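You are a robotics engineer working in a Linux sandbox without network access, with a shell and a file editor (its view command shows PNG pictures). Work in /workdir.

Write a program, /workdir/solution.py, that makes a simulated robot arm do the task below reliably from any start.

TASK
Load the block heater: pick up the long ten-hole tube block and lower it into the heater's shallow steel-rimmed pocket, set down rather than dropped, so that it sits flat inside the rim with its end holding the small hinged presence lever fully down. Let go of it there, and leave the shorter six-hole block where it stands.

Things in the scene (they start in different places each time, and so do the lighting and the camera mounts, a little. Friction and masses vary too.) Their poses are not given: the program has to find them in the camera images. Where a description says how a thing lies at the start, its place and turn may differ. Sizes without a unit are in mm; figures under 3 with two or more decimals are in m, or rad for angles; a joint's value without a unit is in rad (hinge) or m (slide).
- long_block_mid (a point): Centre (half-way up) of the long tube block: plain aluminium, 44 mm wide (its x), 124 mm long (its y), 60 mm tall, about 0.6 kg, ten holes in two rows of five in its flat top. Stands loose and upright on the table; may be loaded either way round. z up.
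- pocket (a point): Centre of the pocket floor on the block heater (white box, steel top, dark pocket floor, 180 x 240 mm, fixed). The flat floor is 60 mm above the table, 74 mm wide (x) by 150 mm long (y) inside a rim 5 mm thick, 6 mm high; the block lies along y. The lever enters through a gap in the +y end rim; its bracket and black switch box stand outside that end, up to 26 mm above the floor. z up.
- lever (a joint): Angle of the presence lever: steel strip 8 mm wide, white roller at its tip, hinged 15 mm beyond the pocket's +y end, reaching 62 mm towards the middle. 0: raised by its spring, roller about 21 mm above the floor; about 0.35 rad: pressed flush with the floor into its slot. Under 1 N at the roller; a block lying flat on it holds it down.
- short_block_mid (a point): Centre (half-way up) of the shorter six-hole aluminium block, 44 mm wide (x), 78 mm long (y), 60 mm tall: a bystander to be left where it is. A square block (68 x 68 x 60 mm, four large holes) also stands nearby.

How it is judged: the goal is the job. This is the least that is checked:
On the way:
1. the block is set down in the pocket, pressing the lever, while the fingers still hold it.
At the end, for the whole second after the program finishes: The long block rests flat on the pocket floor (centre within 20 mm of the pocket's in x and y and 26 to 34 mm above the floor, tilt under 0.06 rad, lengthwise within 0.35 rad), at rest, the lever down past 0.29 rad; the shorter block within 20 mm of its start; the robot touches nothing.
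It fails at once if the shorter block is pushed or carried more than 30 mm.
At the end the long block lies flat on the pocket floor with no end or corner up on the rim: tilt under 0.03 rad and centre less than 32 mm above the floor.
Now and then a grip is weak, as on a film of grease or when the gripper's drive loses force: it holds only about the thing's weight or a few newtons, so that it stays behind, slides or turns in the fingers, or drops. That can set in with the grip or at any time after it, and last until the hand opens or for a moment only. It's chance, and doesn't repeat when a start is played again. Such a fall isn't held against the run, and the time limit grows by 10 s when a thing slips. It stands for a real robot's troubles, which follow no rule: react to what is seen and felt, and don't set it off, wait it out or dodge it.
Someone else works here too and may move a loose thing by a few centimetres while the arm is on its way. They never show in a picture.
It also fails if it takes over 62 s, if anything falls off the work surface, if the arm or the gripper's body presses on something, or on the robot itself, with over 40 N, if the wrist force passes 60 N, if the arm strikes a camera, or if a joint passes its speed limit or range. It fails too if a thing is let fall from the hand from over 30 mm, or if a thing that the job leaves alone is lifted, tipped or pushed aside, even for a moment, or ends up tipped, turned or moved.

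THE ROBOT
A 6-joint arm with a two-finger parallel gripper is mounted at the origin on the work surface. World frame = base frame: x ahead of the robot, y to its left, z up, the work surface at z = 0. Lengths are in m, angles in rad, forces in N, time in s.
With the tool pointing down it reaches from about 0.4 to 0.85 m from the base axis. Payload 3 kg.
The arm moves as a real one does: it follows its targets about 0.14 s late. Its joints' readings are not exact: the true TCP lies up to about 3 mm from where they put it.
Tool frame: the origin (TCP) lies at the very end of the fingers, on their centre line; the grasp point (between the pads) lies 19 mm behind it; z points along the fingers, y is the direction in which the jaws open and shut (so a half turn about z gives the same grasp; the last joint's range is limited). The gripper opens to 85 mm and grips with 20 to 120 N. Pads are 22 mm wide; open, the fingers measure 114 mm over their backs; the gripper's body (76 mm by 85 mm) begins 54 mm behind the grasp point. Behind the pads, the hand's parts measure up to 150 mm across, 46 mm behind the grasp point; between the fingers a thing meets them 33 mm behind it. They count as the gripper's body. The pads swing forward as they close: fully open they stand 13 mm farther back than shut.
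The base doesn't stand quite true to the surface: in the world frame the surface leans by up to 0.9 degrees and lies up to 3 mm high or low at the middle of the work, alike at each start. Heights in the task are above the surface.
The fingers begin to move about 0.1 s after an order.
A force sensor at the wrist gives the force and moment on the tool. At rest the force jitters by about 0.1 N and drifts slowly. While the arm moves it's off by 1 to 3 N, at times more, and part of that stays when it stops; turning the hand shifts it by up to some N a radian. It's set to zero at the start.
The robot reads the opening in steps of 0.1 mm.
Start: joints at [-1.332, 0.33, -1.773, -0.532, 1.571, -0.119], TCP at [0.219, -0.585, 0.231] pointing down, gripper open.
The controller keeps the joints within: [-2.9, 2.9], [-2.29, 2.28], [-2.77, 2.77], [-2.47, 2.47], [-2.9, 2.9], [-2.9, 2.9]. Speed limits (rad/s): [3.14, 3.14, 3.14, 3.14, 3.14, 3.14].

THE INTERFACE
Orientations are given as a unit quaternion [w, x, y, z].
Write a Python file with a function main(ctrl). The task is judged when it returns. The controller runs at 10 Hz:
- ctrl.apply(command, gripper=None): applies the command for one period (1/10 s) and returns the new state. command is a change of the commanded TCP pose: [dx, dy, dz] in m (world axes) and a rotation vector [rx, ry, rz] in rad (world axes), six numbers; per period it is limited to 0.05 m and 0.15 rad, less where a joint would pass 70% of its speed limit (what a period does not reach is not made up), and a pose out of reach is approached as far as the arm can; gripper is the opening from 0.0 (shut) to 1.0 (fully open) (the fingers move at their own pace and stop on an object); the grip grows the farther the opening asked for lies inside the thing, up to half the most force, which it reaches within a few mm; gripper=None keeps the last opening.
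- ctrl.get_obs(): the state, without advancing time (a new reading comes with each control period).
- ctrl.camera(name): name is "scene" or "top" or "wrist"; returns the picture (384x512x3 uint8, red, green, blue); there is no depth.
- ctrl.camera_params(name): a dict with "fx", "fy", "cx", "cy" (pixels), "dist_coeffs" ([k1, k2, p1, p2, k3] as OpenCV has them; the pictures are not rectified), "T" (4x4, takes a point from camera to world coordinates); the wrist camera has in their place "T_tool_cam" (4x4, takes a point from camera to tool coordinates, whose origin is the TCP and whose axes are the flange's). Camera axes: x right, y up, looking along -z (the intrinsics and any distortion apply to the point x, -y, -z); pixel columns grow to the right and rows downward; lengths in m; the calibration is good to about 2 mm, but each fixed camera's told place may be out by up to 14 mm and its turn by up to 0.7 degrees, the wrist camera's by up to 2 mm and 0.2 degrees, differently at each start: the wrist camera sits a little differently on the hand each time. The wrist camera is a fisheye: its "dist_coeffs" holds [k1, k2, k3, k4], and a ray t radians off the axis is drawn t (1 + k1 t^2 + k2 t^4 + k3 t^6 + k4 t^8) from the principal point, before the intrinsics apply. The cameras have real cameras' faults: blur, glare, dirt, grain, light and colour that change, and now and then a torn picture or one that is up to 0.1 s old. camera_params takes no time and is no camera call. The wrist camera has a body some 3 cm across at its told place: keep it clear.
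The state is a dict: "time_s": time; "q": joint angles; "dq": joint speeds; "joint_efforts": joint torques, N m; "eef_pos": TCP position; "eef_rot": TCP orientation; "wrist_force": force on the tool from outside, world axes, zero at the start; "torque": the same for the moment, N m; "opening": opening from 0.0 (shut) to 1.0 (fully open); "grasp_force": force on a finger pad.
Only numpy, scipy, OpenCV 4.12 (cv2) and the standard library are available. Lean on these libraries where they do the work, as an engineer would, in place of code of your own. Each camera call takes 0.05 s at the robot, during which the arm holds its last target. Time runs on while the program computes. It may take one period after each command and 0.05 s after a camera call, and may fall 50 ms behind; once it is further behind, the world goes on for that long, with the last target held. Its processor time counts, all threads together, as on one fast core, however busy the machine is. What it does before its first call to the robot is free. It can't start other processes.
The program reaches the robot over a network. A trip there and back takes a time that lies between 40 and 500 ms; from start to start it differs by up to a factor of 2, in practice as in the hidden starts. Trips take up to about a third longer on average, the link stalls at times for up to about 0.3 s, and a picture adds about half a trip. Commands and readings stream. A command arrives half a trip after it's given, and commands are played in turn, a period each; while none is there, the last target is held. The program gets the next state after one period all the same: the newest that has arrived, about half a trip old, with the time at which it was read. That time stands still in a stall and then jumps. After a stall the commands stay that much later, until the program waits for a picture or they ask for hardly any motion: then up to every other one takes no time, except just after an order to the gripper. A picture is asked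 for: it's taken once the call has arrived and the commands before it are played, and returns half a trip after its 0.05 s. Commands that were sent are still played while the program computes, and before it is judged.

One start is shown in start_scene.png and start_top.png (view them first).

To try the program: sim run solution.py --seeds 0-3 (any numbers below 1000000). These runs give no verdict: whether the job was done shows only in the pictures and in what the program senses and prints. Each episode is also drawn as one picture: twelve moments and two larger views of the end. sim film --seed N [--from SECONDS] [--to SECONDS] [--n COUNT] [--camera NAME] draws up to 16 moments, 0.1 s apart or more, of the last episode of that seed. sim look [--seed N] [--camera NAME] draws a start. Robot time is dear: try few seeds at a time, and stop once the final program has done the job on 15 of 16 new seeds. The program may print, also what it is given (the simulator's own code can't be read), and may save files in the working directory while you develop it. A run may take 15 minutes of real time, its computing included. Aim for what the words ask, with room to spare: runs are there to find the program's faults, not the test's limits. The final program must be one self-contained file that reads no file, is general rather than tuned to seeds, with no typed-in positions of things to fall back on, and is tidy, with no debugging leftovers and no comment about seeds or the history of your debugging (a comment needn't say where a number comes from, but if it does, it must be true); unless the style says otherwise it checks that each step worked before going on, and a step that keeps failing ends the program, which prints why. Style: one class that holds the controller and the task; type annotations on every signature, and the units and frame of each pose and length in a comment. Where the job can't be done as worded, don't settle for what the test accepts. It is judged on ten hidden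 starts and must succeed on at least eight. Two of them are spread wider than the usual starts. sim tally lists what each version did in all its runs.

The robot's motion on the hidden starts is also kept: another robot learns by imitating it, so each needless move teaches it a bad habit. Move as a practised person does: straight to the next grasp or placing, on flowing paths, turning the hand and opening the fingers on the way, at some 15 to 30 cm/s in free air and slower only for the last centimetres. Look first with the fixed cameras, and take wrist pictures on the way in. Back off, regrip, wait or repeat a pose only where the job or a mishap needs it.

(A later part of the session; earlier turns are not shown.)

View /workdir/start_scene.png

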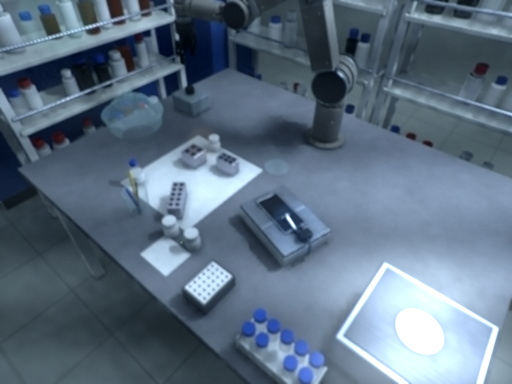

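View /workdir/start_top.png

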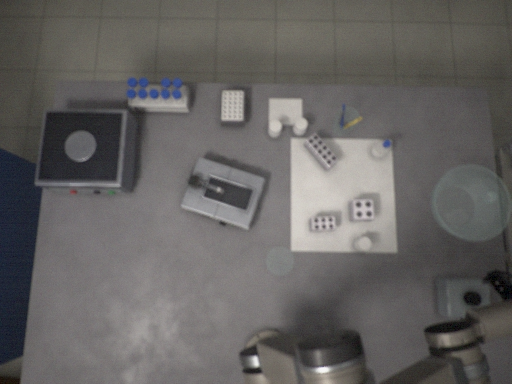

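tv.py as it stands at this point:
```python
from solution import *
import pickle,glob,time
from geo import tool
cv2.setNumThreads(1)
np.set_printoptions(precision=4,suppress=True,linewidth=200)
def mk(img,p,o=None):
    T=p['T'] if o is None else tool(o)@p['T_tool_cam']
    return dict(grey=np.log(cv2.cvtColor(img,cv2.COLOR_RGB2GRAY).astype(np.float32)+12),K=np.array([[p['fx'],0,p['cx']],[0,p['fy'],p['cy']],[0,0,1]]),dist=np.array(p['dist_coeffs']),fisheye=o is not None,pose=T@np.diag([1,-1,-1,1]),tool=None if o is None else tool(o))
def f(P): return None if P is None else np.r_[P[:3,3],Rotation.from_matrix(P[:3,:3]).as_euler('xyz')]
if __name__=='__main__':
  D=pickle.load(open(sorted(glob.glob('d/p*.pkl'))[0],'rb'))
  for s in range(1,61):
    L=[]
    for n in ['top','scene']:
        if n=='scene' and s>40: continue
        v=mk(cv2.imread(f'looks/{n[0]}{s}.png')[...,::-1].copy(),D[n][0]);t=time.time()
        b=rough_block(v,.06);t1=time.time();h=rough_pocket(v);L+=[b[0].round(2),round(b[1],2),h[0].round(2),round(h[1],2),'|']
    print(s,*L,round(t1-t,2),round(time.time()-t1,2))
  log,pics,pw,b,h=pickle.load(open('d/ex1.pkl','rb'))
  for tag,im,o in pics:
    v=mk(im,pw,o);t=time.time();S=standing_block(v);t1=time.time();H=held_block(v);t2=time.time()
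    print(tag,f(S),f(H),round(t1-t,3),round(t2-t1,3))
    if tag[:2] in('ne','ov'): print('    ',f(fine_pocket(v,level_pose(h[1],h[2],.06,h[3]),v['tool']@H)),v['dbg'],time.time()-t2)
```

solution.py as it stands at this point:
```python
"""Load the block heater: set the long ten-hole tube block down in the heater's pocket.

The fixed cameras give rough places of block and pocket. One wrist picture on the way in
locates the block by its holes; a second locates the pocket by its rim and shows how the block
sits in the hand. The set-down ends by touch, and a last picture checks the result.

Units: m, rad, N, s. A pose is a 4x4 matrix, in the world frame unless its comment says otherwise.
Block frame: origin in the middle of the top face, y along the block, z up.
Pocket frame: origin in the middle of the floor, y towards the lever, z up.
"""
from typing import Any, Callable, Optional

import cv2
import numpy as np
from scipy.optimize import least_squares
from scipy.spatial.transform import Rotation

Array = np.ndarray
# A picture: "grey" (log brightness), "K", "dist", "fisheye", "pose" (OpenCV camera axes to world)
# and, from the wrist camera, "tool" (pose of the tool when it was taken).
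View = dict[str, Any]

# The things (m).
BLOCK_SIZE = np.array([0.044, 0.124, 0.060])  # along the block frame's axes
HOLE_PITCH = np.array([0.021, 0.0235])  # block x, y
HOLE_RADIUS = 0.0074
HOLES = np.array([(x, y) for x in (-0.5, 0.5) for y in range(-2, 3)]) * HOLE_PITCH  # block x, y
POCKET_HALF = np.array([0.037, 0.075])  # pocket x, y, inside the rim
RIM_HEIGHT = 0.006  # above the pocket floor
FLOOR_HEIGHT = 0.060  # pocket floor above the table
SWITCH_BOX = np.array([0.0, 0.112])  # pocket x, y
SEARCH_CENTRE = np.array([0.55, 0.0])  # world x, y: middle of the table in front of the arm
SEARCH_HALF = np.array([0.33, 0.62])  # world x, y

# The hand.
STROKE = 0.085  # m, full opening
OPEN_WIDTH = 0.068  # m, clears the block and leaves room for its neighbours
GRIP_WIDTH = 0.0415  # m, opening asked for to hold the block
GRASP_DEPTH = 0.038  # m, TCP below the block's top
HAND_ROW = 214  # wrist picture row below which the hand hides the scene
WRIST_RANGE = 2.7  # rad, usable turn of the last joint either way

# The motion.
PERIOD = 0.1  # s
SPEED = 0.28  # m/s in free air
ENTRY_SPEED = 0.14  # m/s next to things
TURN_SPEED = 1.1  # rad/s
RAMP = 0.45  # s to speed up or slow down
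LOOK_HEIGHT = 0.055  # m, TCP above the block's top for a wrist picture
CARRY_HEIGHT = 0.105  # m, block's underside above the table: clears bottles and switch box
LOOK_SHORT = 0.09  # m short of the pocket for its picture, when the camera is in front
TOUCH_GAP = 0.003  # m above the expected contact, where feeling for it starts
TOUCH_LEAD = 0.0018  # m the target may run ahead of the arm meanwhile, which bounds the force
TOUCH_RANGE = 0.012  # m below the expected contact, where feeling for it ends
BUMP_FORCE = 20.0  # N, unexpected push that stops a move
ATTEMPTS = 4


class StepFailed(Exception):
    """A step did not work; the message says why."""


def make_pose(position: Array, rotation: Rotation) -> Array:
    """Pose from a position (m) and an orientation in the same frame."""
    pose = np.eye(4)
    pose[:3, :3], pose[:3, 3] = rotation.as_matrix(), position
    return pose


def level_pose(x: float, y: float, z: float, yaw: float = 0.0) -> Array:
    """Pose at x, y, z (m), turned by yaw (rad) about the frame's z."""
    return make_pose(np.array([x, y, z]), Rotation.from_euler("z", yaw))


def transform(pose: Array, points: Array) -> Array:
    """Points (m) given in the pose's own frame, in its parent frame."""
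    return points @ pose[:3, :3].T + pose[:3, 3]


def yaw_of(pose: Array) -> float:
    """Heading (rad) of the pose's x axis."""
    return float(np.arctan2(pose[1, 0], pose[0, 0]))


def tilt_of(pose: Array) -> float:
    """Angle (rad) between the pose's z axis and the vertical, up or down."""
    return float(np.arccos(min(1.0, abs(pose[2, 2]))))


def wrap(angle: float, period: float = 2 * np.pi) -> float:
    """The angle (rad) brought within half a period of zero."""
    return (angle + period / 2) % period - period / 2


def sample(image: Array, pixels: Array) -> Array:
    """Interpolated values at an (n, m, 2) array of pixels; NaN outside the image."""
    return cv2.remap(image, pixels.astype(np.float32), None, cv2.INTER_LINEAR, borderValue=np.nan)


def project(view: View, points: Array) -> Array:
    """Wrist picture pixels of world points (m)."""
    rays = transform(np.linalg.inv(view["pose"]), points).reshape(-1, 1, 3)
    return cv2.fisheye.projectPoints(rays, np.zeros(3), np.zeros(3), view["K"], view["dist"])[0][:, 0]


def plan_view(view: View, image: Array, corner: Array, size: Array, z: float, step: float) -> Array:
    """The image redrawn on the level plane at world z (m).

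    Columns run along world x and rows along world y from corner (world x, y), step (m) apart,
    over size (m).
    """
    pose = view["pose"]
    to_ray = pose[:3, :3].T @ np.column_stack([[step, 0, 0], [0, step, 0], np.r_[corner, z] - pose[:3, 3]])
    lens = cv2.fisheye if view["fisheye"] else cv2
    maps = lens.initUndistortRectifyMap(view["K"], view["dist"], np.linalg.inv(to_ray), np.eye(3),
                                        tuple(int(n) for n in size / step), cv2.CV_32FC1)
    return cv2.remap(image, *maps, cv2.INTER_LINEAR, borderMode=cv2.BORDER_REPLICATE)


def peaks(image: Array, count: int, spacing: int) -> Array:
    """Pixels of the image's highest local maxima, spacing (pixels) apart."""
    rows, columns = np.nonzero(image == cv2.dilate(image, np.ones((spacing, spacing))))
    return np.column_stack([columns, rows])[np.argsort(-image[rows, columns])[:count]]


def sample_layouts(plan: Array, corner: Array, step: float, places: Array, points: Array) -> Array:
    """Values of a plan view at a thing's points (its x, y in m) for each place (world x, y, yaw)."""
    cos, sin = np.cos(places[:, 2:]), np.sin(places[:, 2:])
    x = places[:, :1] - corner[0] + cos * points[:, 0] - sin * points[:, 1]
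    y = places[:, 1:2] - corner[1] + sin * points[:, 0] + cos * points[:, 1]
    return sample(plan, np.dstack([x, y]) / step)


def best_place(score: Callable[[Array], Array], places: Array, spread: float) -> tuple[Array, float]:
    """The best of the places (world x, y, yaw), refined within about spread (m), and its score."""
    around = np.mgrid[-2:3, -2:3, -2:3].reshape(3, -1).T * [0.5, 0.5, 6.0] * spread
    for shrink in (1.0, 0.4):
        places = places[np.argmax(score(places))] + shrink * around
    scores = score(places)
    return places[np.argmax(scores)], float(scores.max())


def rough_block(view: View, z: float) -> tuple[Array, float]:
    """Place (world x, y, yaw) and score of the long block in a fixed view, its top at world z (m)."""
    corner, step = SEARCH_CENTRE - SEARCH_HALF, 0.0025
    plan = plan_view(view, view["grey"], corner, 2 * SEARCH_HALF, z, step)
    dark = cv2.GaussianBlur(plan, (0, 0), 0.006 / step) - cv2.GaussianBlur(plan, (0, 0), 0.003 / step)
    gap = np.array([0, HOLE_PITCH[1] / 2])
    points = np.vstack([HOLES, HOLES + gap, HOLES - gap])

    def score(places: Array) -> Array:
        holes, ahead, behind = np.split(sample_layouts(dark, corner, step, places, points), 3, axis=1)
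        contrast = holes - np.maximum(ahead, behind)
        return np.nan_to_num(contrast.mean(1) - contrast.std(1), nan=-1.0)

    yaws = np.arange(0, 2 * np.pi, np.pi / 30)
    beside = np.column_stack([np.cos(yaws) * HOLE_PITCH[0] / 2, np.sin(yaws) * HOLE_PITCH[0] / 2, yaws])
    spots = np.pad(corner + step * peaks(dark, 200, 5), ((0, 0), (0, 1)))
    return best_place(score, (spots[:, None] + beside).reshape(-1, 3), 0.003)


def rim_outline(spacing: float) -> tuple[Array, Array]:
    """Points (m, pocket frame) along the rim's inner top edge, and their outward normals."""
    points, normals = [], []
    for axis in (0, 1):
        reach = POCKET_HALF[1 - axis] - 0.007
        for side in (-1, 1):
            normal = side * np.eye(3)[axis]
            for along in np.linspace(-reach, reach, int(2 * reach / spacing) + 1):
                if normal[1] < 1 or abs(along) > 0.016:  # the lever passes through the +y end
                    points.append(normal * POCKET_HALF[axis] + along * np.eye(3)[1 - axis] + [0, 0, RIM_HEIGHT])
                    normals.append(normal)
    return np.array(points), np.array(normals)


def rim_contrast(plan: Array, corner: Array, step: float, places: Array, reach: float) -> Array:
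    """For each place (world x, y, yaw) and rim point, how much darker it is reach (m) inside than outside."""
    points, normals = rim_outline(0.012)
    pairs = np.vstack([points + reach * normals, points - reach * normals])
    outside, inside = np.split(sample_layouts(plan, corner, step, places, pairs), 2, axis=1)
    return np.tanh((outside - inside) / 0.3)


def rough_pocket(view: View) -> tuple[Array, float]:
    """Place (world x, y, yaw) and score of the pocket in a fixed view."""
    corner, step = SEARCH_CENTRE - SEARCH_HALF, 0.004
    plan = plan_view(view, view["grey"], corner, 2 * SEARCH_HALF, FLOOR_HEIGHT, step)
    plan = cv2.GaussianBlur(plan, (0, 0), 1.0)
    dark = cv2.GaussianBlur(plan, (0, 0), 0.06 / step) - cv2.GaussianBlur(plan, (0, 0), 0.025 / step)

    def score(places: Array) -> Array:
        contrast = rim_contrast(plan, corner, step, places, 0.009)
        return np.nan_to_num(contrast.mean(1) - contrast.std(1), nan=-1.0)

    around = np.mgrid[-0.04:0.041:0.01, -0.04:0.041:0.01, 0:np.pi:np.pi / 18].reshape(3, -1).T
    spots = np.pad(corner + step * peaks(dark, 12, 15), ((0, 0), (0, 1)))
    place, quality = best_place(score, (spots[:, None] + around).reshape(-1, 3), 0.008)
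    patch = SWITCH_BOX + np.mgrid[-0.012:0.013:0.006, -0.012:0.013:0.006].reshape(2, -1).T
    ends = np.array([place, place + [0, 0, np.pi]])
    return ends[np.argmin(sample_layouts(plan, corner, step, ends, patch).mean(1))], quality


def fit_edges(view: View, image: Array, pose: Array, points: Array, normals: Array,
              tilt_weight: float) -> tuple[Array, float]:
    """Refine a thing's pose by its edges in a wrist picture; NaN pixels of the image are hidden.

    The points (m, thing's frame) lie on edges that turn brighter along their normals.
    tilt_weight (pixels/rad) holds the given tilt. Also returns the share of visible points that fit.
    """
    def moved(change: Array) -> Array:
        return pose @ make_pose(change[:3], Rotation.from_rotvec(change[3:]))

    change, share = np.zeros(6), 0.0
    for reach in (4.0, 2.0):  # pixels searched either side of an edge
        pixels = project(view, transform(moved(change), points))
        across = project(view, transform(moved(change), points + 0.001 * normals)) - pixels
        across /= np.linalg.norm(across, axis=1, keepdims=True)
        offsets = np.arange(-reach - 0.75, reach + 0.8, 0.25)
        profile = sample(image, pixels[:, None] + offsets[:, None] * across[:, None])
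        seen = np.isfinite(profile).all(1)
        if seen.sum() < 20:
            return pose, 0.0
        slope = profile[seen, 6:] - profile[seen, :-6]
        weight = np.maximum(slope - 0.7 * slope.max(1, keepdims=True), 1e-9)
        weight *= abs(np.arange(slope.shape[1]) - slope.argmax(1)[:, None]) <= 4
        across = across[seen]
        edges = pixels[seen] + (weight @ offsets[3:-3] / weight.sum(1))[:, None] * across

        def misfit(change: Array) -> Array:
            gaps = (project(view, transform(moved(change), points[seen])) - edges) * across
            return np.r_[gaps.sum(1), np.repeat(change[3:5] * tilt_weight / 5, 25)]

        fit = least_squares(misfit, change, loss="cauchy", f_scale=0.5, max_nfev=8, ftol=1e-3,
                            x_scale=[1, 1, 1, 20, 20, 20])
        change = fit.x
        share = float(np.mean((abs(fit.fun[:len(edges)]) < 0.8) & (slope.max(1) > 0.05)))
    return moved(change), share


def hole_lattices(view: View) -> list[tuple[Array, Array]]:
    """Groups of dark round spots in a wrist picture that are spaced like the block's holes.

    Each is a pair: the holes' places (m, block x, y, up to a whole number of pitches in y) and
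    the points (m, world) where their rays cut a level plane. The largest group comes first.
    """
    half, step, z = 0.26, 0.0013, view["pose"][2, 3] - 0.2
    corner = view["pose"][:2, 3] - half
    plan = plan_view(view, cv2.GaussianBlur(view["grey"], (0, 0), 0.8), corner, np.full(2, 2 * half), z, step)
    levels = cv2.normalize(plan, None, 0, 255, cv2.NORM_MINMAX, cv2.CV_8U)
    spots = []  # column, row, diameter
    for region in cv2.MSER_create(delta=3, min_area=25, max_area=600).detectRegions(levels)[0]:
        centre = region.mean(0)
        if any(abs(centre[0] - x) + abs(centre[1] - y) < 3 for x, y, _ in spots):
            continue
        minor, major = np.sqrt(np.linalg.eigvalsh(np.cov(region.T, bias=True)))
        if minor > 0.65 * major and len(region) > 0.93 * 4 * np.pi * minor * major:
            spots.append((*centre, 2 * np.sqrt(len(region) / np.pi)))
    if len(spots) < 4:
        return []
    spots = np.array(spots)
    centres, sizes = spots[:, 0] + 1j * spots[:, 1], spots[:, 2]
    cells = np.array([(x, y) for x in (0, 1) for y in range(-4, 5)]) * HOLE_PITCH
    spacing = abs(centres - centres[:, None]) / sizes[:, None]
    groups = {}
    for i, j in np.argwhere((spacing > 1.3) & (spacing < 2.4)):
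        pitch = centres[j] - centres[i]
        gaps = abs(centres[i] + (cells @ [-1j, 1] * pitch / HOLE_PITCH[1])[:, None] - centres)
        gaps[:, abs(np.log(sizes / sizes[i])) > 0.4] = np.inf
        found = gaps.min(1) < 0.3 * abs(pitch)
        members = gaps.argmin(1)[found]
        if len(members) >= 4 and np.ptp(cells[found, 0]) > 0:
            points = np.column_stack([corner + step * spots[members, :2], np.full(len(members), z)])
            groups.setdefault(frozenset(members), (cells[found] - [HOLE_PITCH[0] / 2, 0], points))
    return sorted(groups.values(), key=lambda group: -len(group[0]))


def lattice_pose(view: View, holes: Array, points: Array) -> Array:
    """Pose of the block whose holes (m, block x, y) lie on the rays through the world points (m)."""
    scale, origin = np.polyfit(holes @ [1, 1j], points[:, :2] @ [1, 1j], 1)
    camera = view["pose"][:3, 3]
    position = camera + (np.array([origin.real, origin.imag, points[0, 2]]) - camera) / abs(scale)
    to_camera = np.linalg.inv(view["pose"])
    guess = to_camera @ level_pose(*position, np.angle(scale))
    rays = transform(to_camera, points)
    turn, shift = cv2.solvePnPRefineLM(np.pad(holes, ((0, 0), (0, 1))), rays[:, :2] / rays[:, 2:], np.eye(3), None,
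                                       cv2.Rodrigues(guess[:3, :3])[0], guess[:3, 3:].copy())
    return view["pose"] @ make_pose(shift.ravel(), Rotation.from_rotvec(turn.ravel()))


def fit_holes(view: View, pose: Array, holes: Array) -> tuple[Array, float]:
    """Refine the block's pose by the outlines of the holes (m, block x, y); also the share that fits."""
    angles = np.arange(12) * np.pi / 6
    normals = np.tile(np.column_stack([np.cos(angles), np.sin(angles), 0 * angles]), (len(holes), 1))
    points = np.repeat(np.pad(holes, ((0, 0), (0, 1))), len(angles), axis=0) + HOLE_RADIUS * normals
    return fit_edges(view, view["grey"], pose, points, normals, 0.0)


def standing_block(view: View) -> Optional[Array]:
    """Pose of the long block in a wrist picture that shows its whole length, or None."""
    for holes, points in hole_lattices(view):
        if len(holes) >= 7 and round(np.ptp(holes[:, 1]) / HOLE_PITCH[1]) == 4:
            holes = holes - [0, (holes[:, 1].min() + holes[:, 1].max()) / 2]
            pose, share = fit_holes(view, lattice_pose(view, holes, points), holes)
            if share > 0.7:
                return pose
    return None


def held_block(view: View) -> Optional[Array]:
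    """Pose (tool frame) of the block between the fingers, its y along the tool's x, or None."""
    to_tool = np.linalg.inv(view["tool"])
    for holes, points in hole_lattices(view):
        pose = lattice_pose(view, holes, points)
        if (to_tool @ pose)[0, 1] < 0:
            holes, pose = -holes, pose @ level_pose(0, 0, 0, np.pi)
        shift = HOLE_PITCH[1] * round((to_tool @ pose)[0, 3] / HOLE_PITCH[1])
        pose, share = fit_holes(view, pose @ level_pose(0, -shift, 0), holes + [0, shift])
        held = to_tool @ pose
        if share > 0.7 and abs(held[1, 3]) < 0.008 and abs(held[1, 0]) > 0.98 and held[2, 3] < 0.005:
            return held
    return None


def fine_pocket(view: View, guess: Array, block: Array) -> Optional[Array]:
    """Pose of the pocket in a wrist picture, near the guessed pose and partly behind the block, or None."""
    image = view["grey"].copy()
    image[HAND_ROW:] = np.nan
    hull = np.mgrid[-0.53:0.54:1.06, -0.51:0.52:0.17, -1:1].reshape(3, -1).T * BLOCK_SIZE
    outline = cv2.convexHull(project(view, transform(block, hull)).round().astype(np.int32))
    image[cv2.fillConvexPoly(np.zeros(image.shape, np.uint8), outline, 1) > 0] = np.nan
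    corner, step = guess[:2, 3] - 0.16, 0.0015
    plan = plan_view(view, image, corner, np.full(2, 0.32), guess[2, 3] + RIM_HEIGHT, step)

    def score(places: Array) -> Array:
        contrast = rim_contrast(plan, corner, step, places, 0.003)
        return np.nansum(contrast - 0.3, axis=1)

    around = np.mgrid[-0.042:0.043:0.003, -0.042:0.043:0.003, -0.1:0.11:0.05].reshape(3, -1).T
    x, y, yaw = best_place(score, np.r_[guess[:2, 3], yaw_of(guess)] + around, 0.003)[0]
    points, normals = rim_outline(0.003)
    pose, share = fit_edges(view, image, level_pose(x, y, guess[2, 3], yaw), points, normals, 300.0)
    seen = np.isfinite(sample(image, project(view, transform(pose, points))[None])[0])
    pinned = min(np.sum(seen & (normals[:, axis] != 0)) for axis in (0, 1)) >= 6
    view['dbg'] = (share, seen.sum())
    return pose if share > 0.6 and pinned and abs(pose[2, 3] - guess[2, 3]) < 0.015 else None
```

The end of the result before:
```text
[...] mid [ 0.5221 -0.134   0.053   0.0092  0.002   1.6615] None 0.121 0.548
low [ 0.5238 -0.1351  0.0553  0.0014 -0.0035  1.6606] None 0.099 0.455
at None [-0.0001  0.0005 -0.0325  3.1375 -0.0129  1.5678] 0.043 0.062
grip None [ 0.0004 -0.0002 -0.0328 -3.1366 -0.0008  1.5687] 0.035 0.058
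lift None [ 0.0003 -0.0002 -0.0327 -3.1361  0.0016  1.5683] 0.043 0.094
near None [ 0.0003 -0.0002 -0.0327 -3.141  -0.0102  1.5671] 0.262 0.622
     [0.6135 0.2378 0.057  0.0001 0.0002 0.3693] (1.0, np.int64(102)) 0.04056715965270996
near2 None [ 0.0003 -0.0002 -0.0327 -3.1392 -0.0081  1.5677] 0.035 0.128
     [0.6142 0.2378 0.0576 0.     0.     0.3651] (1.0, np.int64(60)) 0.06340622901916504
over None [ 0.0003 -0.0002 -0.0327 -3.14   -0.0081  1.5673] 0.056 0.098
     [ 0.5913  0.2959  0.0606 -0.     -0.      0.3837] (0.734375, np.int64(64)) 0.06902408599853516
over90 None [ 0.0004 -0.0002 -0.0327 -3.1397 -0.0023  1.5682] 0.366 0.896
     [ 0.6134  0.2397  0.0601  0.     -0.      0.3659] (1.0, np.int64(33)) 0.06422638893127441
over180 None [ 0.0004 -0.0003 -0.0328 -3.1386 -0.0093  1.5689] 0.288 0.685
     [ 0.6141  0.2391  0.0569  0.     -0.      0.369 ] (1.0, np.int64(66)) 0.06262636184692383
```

```bash
cd /workdir; python3 - <<'E'
s=open('solution.py').read()
a=s.index('def rough_pocket'); b=s.index('def fit_edges')
s=s[:a]+'''def rough_pocket(view: View) -> tuple[Array, float]:
    """Place (world x, y, yaw) and score of the pocket in a fixed view."""
    corner, step = SEARCH_CENTRE - SEARCH_HALF, 0.004
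    plan = plan_view(view, view["grey"], corner, 2 * SEARCH_HALF, FLOOR_HEIGHT, step)
    plan = cv2.GaussianBlur(plan, (0, 0), 1.0)
    dark = cv2.GaussianBlur(plan, (0, 0), 0.045 / step) - cv2.GaussianBlur(plan, (0, 0), 0.02 / step)
    grid = np.mgrid[-0.075:0.076:0.01, -0.105:0.116:0.01].reshape(2, -1).T
    floor = (abs(grid) < POCKET_HALF).all(1) & ((grid[:, 1] < 0.02) | (abs(grid[:, 0]) > 0.01))
    switch = (abs(grid[:, 0]) < 0.02) & (grid[:, 1] > SWITCH_BOX_START)
    plate = (abs(grid) > POCKET_HALF + 0.005).any(1) & ((grid[:, 1] < 0) | (abs(grid[:, 0]) > 0.03))
    known = floor | switch | plate
    pattern = plate[known] - plate[known].mean()

    def score(places: Array) -> Array:
        values = sample_layouts(plan, corner, step, places, grid[known])
        likeness = values @ pattern / (len(pattern) * pattern.std() * (values.std(1) + 0.02))
        return np.nan_to_num(likeness, nan=-1.0)

    around = np.mgrid[-0.03:0.031:0.015, -0.03:0.031:0.015, -np.pi:np.pi:np.pi / 16].reshape(3, -1).T
    spots = np.pad(corner + step * peaks(dark, 20, 11), ((0, 0), (0, 1)))
    place = best_place(score, (spots[:, None] + around).reshape(-1, 3), 0.01)[0]
    return best_place(score, np.array([place, place + [0, 0, np.pi]]), 0.004)


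'''+s[b:]
s=s.replace("SWITCH_BOX = np.array([0.0, 0.112])  # pocket x, y","SWITCH_BOX_START = 0.1  # pocket y\nPLATE_HALF = np.array([0.089, 0.119])  # pocket x, y: the heater's steel top")
s=s.replace("SEARCH_HALF = np.array([0.33, 0.62])","SEARCH_HALF = np.array([0.38, 0.62])")
a=s.index('def rim_outline'); b=s.index('def rough_pocket')
s=s[:a]+'''def outline(half: Array, spacing: float) -> tuple[Array, Array]:
    """Points (m, pocket x, y) along a rectangle of half size half (m), and their outward normals."""
    points, normals = [], []
    for axis in (0, 1):
        reach = half[1 - axis] - 0.005
        for normal in (np.eye(2)[axis], -np.eye(2)[axis]):
            for along in np.linspace(-reach, reach, int(2 * reach / spacing) + 1):
                if normal[1] < 1 or abs(along) > 0.016:  # the lever crosses the +y end
                    points.append(normal * half + along * np.eye(2)[1 - axis])
                    normals.append(normal)
    return np.array(points), np.array(normals)


'''+s[b:]
s=s.replace("(spacing < 2.4)","(spacing < 2.1)")
s=s.replace("""        pose = lattice_pose(view, holes, points)
        if (to_tool""","""        pose = lattice_pose(view, holes, points)
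        if np.linalg.norm(transform(to_tool @ pose, np.r_[holes.mean(0), 0])) > 0.075:
            continue
        if (to_tool""")
a=s.index('def fine_pocket')
s=s[:a]+'''def fine_pocket(view: View, guess: Array, block: Array) -> tuple[Array, bool]:
    """Pose of the pocket in a wrist picture, near the guessed pose and partly behind the block's.

    Also tells whether enough of the rim was seen to rely on the pose.
    """
    image = view["grey"].copy()
    image[HAND_ROW:] = np.nan
    hull = np.mgrid[-0.53:0.54:1.06, -0.51:0.52:0.17, -1:1].reshape(3, -1).T * BLOCK_SIZE
    shadow = cv2.convexHull(project(view, transform(block, hull)).round().astype(np.int32))
    image[cv2.fillConvexPoly(np.zeros(image.shape, np.uint8), shadow, 1) > 0] = np.nan
    corner, step = guess[:2, 3] - 0.2, 0.0015
    plan = plan_view(view, image, corner, np.full(2, 0.4), guess[2, 3] + RIM_HEIGHT, step)

    def contrast(places: Array, points: Array, normals: Array) -> Array:
        pairs = np.vstack([points + 0.003 * normals, points - 0.003 * normals])
        outside, inside = np.split(sample_layouts(plan, corner, step, places, pairs), 2, axis=1)
        return outside - inside

    rim, plate = outline(POCKET_HALF, 0.01), outline(PLATE_HALF, 0.02)

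    def score(places: Array) -> Array:
        return (np.nansum(np.tanh(contrast(places, *rim) / 0.5) - 0.3, axis=1)
                + np.nansum(np.tanh(abs(contrast(places, *plate)) / 0.2) - 0.4, axis=1))

    around = np.mgrid[-0.042:0.043:0.003, -0.042:0.043:0.003, -0.1:0.11:0.05].reshape(3, -1).T
    x, y, yaw = best_place(score, np.r_[guess[:2, 3], yaw_of(guess)] + around, 0.003)[0]
    rough = level_pose(x, y, guess[2, 3], yaw)
    points, normals = (np.pad(part, ((0, 0), (0, 1))) for part in outline(POCKET_HALF, 0.002))
    points[:, 2] = RIM_HEIGHT
    pose, share = fit_edges(view, image, rough, points, normals, 300.0)
    seen = np.isfinite(sample(image, project(view, transform(pose, points))[None])[0])
    sides = [np.sum(seen & (normals[:, 0] > 0)), np.sum(seen & (normals[:, 0] < 0)), np.sum(seen & (normals[:, 1] != 0))]
    view['dbg'] = (share, sides)
    sure = share > 0.7 and min(sides) >= 4 and abs(pose[2, 3] - guess[2, 3]) < 0.012
    return (pose, True) if sure else (rough, False)
'''
open('solution.py','w').write(s)
E
sed -i "s/f(fine_pocket(v,level_pose(h\[1\],h\[2\],.06,h\[3\]),v\['tool'\]@H))/f(fine_pocket(v,level_pose(h[1],h[2],.06,h[3]),v['tool']@H)[0])/" tv.py; python3 tv.py
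```

```text
1 [ 0.54 -0.14  1.68] 0.18 [0.61 0.24 0.39] 0.86 | [ 0.55 -0.15  1.67] 0.13 [ 0.73  0.34 -2.8 ] 0.76 | 0.04 0.37
2 [ 0.63 -0.11  1.84] 0.19 [ 0.52  0.1  -0.33] 0.87 | [ 0.62 -0.08  1.86] 0.19 [ 0.5   0.1  -0.32] 0.88 | 0.03 0.38
3 [ 0.61 -0.34  0.97] 0.18 [0.6  0.11 0.07] 0.83 | [ 0.59 -0.29  4.12] 0.09 [0.57 0.14 0.07] 0.89 | 0.04 1.71
4 [ 0.5  -0.11  1.08] 0.23 [ 0.56  0.13 -0.34] 0.88 | [ 0.53 -0.1   1.1 ] 0.18 [0.32 0.08 1.78] 0.68 | 0.04 0.45
5 [ 0.68 -0.15  1.53] 0.15 [ 0.5   0.18 -0.16] 0.87 | [ 0.66 -0.14  4.61] 0.23 [ 0.5   0.19 -0.22] 0.89 | 0.05 1.25
6 [ 0.59 -0.08  0.4 ] 0.22 [ 0.62  0.25 -0.1 ] 0.9 | [ 0.61 -0.08  3.56] 0.23 [ 0.63  0.24 -0.08] 0.85 | 0.05 0.5
7 [ 0.51 -0.3   4.37] 0.2 [ 0.61  0.11 -0.22] 0.84 | [ 0.51 -0.25  1.25] 0.11 [ 0.59  0.15 -0.21] 0.88 | 0.05 0.91
8 [ 0.68 -0.04  3.97] 0.25 [0.5  0.25 0.21] 0.89 | [0.89 0.51 0.53] 0.02 [0.51 0.26 0.27] 0.78 | 0.05 0.36
9 [ 0.43 -0.12  5.33] 0.16 [0.46 0.26 0.26] 0.86 | [ 0.44 -0.1   5.27] 0.08 [0.48 0.26 0.23] 0.83 | 0.03 0.35
10 [ 0.57 -0.15  6.09] 0.22 [ 0.62  0.12 -0.32] 0.83 | [ 0.52 -0.16  2.96] 0.16 [ 0.57  0.11 -0.3 ] 0.91 | 0.03 0.35
11 [ 0.49 -0.39  5.36] 0.14 [ 0.54  0.12 -0.38] 0.8 | [ 0.5  -0.35  5.34] 0.07 [ 0.56  0.14 -0.4 ] 0.87 | 0.03 0.37
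12 [ 0.41 -0.24  4.39] 0.25 [ 0.56  0.25 -0.25] 0.93 | [ 0.41 -0.2   1.2 ] 0.12 [ 0.58  0.26 -0.31] 0.85 | 0.04 0.95
13 [ 0.44 -0.1   2.72] 0.21 [ 0.48  0.25 -0.17] 0.78 | [ 0.46 -0.07  5.89] 0.1 [ 0.49  0.25 -0.14] 0.89 | 0.04 0.41
14 [ 0.58 -0.23  1.05] 0.2 [0.67 0.21 0.3 ] 0.88 | [ 0.54 -0.23  1.05] 0.1 [0.63 0.2  0.26] 0.88 | 0.04 0.35
15 [ 0.63 -0.07  0.57] 0.22 [ 0.59  0.17 -0.37] 0.91 | [ 0.62 -0.05  0.57] 0.12 [ 0.58  0.18 -0.37] 0.88 | 0.03 0.39
16 [ 0.48 -0.23  3.78] 0.22 [ 0.57  0.19 -0.09] 0.89 | [ 0.5  -0.17  3.77] 0.09 [ 0.58  0.22 -0.11] 0.82 | 0.04 0.35
17 [ 0.41 -0.26  3.4 ] 0.16 [ 0.53  0.04 -0.13] 0.87 | [ 0.44 -0.24  0.32] 0.12 [ 0.53  0.06 -0.06] 0.88 | 0.04 0.36
18 [ 0.52 -0.31  1.34] 0.21 [ 0.48  0.13 -0.36] 0.89 | [ 0.52 -0.26  4.51] 0.12 [ 0.6   0.14 -0.35] 0.7 | 0.03 0.34
19 [ 0.46 -0.14  3.42] 0.23 [ 0.52  0.14 -0.34] 0.9 | [ 0.49 -0.13  3.41] 0.12 [ 0.54  0.14 -0.27] 0.79 | 0.04 0.42
20 [ 0.67 -0.22  5.4 ] 0.18 [ 0.33 -0.17 -0.16] 0.72 | [ 0.65 -0.22  2.29] 0.13 [ 0.35 -0.14 -0.27] 0.69 | 0.03 0.4
21 [ 0.63 -0.3   3.5 ] 0.18 [ 0.61 -0.29 -2.74] 0.79 | [0.85 0.13 3.97] 0.04 [ 0.52  0.26 -0.3 ] 0.83 | 0.03 0.35
22 [ 0.69 -0.12  3.46] 0.19 [0.56 0.13 0.17] 0.84 | [ 0.68 -0.07  0.29] 0.16 [0.57 0.16 0.12] 0.87 | 0.05 0.97
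23 [ 0.56 -0.45  5.79] 0.23 [ 0.56  0.27 -0.32] 0.9 | [0.88 0.14 3.88] 0.04 [ 0.58  0.3  -0.33] 0.84 | 0.03 0.36
24 [ 0.38 -0.24  0.74] 0.24 [ 0.59  0.15 -0.01] 0.86 | [ 0.38 -0.19  3.86] 0.12 [ 0.59  0.18 -0.01] 0.89 | 0.05 0.39
25 [ 0.72 -0.14  2.76] 0.2 [ 0.61  0.07 -0.06] 0.9 | [ 0.69 -0.13  5.8 ] 0.05 [0.65 0.24 1.69] 0.66 | 0.05 0.4
26 [ 0.48 -0.45  3.09] 0.26 [0.62 0.09 0.15] 0.86 | [ 0.5  -0.39 -0.04] 0.08 [0.62 0.13 0.2 ] 0.82 | 0.04 0.44
27 [ 0.52 -0.21  1.52] 0.2 [ 0.49  0.06 -0.15] 0.86 | [ 0.53 -0.15  1.52] 0.1 [ 0.5   0.09 -0.13] 0.85 | 0.05 1.49
28 [ 0.42 -0.27  4.54] 0.21 [ 0.56  0.14 -0.37] 0.9 | [ 0.48 -0.24  4.52] 0.11 [ 0.6   0.15 -0.34] 0.86 | 0.03 1.44
29 [ 0.59 -0.44  5.83] 0.21 [ 0.58  0.18 -0.15] 0.8 | [0.85 0.17 3.89] 0.06 [ 0.6   0.22 -0.17] 0.84 | 0.03 0.28
30 [ 0.49 -0.11  4.85] 0.2 [0.41 0.28 0.11] 0.91 | [ 0.53 -0.09  1.68] 0.15 [0.46 0.29 0.1 ] 0.88 | 0.02 0.56
31 [ 0.41 -0.23  4.77] 0.16 [ 0.49  0.11 -0.05] 0.88 | [ 0.46 -0.23  4.84] 0.11 [0.52 0.1  0.03] 0.85 | 0.04 0.39
32 [ 0.75 -0.1   2.55] 0.2 [ 0.52 -0.21 -2.81] 0.67 | [ 0.71 -0.09  2.56] 0.22 [ 0.38  0.29 -0.09] 0.9 | 0.03 0.39
33 [ 0.57 -0.32  4.49] 0.17 [ 0.67  0.19 -0.21] 0.87 | [ 0.56 -0.24  4.53] 0.13 [ 0.64  0.21 -0.18] 0.89 | 0.04 0.42
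34 [ 0.59 -0.14  4.51] 0.23 [0.38 0.29 0.12] 0.89 | [ 0.58 -0.13  1.35] 0.22 [0.38 0.29 0.11] 0.9 | 0.04 0.39
35 [ 0.53 -0.27  5.61] 0.19 [0.43 0.18 0.37] 0.85 | [ 0.54 -0.24  5.57] 0.09 [ 0.56  0.29 -2.75] 0.79 | 0.03 1.48
36 [ 0.45 -0.41  1.62] 0.2 [ 0.53  0.29 -0.08] 0.88 | [ 0.5  -0.39  1.66] 0.08 [ 0.29 -0.48 -1.35] 0.77 | 0.03 0.39
37 [ 0.51 -0.11  2.37] 0.19 [0.61 0.12 0.2 ] 0.88 | [ 0.54 -0.07  2.35] 0.13 [0.64 0.14 0.21] 0.87 | 0.03 0.39
38 [ 0.5  -0.23 -0.04] 0.2 [0.65 0.07 0.1 ] 0.91 | [ 0.5  -0.19 -0.01] 0.04 [ 0.66 -0.14  2.88] 0.69 | 0.05 0.49
39 [ 0.55 -0.09  2.52] 0.17 [ 0.44  0.1  -0.14] 0.88 | [ 0.58 -0.09  5.7 ] 0.11 [ 0.46  0.09 -0.07] 0.85 | 0.04 0.45
40 [ 0.55 -0.14  3.05] 0.22 [ 0.47  0.14 -0.34] 0.86 | [ 0.55 -0.11  3.  ] 0.15 [ 0.47  0.17 -0.38] 0.84 | 0.04 2.49
41 [ 0.47 -0.28  1.82] 0.17 [0.57 0.3  0.27] 0.87 | 0.03 0.47
42 [ 0.5  -0.15  5.44] 0.18 [0.63 0.14 0.14] 0.88 | 0.05 0.38
43 [ 0.48 -0.28  3.04] 0.23 [0.65 0.07 0.26] 0.87 | 0.02 0.31
44 [ 0.64 -0.33  4.55] 0.18 [0.44 0.2  0.43] 0.87 | 0.03 0.33
45 [ 0.51 -0.24  3.22] 0.22 [0.63 0.13 0.25] 0.86 | 0.04 0.36
46 [ 0.51 -0.19  1.42] 0.21 [0.59 0.03 0.11] 0.86 | 0.04 0.38
47 [ 0.58 -0.07  3.49] 0.15 [ 0.44  0.24 -0.27] 0.87 | 0.04 0.39
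48 [ 0.49 -0.22  3.82] 0.2 [0.5  0.07 0.15] 0.88 | 0.04 0.36
49 [ 0.69 -0.24  5.9 ] 0.21 [0.66 0.45 1.62] 0.75 | 0.02 0.26
50 [ 0.62 -0.28  0.26] 0.19 [0.57 0.2  0.39] 0.9 | 0.02 0.26
51 [ 0.51 -0.3   0.25] 0.23 [ 0.52  0.27 -0.25] 0.83 | 0.02 1.6
52 [ 0.44 -0.11  2.09] 0.22 [ 0.49  0.2  -0.37] 0.92 | 0.02 0.29
53 [ 0.49 -0.14  0.  ] 0.21 [0.51 0.3  0.38] 0.9 | 0.02 0.26
54 [ 0.38 -0.25  5.11] 0.23 [0.52 0.13 0.07] 0.86 | 0.02 0.25
55 [ 0.58 -0.27  5.17] 0.19 [ 0.5   0.22 -0.22] 0.81 | 0.02 1.65
56 [ 0.69 -0.14  5.51] 0.18 [0.49 0.2  0.21] 0.86 | 0.02 0.27
57 [ 0.48 -0.24  1.08] 0.22 [ 0.6   0.04 -0.11] 0.88 | 0.02 0.27
58 [ 0.63 -0.18  2.07] 0.2 [ 0.49  0.28 -0.24] 0.9 | 0.02 0.28
59 [ 0.4  -0.22  0.23] 0.14 [ 0.48  0.27 -0.08] 0.83 | 0.02 0.27
60 [ 0.63 -0.35  6.21] 0.22 [0.5  0.2  0.38] 0.89 | 0.02 0.27
hi [ 0.524  -0.1345  0.0554  0.0068  0.0088  1.6625] None 0.086 0.104
mid [ 0.5221 -0.134   0.053   0.0092  0.002   1.6615] None 0.063 0.195
low [ 0.5238 -0.1351  0.0553  0.0014 -0.0035  1.6606] None 0.089 0.146
at None [-0.0001  0.0005 -0.0325  3.1375 -0.0129  1.5678] 0.027 0.049
grip None [ 0.0004 -0.0002 -0.0328 -3.1366 -0.0008  1.5687] 0.026 0.045
lift None [ 0.0003 -0.0002 -0.0327 -3.1361  0.0016  1.5683] 0.03 0.052
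near None [ 0.0003 -0.0002 -0.0327 -3.141  -0.0102  1.5671] 0.207 0.096
     [0.6135 0.2377 0.057  0.0001 0.0003 0.3689] (1.0, [np.int64(70), np.int64(47), np.int64(40)]) 0.05731916427612305
near2 None [ 0.0003 -0.0002 -0.0327 -3.1392 -0.0081  1.5677] 0.026 0.052
     [ 0.6142  0.2379  0.0576 -0.      0.      0.3652] (1.0, [np.int64(56), np.int64(20), np.int64(16)]) 0.04646587371826172
over None [ 0.0003 -0.0002 -0.0327 -3.14   -0.0081  1.5673] 0.023 0.043
     [0.6166 0.2558 0.06   0.     0.     0.3689] (0.627906976744186, [np.int64(30), np.int64(0), np.int64(16)]) 0.053189992904663086
over90 None [ 0.0004 -0.0002 -0.0327 -3.1397 -0.0023  1.5682] 0.173 0.102
     [0.607  0.2516 0.06   0.     0.     0.3689] (0.72, [np.int64(26), np.int64(0), np.int64(30)]) 0.056023597717285156
over180 None [ 0.0004 -0.0003 -0.0328 -3.1386 -0.0093  1.5689] 0.149 0.085
     [ 0.6141  0.2392  0.057   0.0001 -0.0001  0.3692] (1.0, [np.int64(17), np.int64(51), np.int64(33)]) 0.05323076248168945
```

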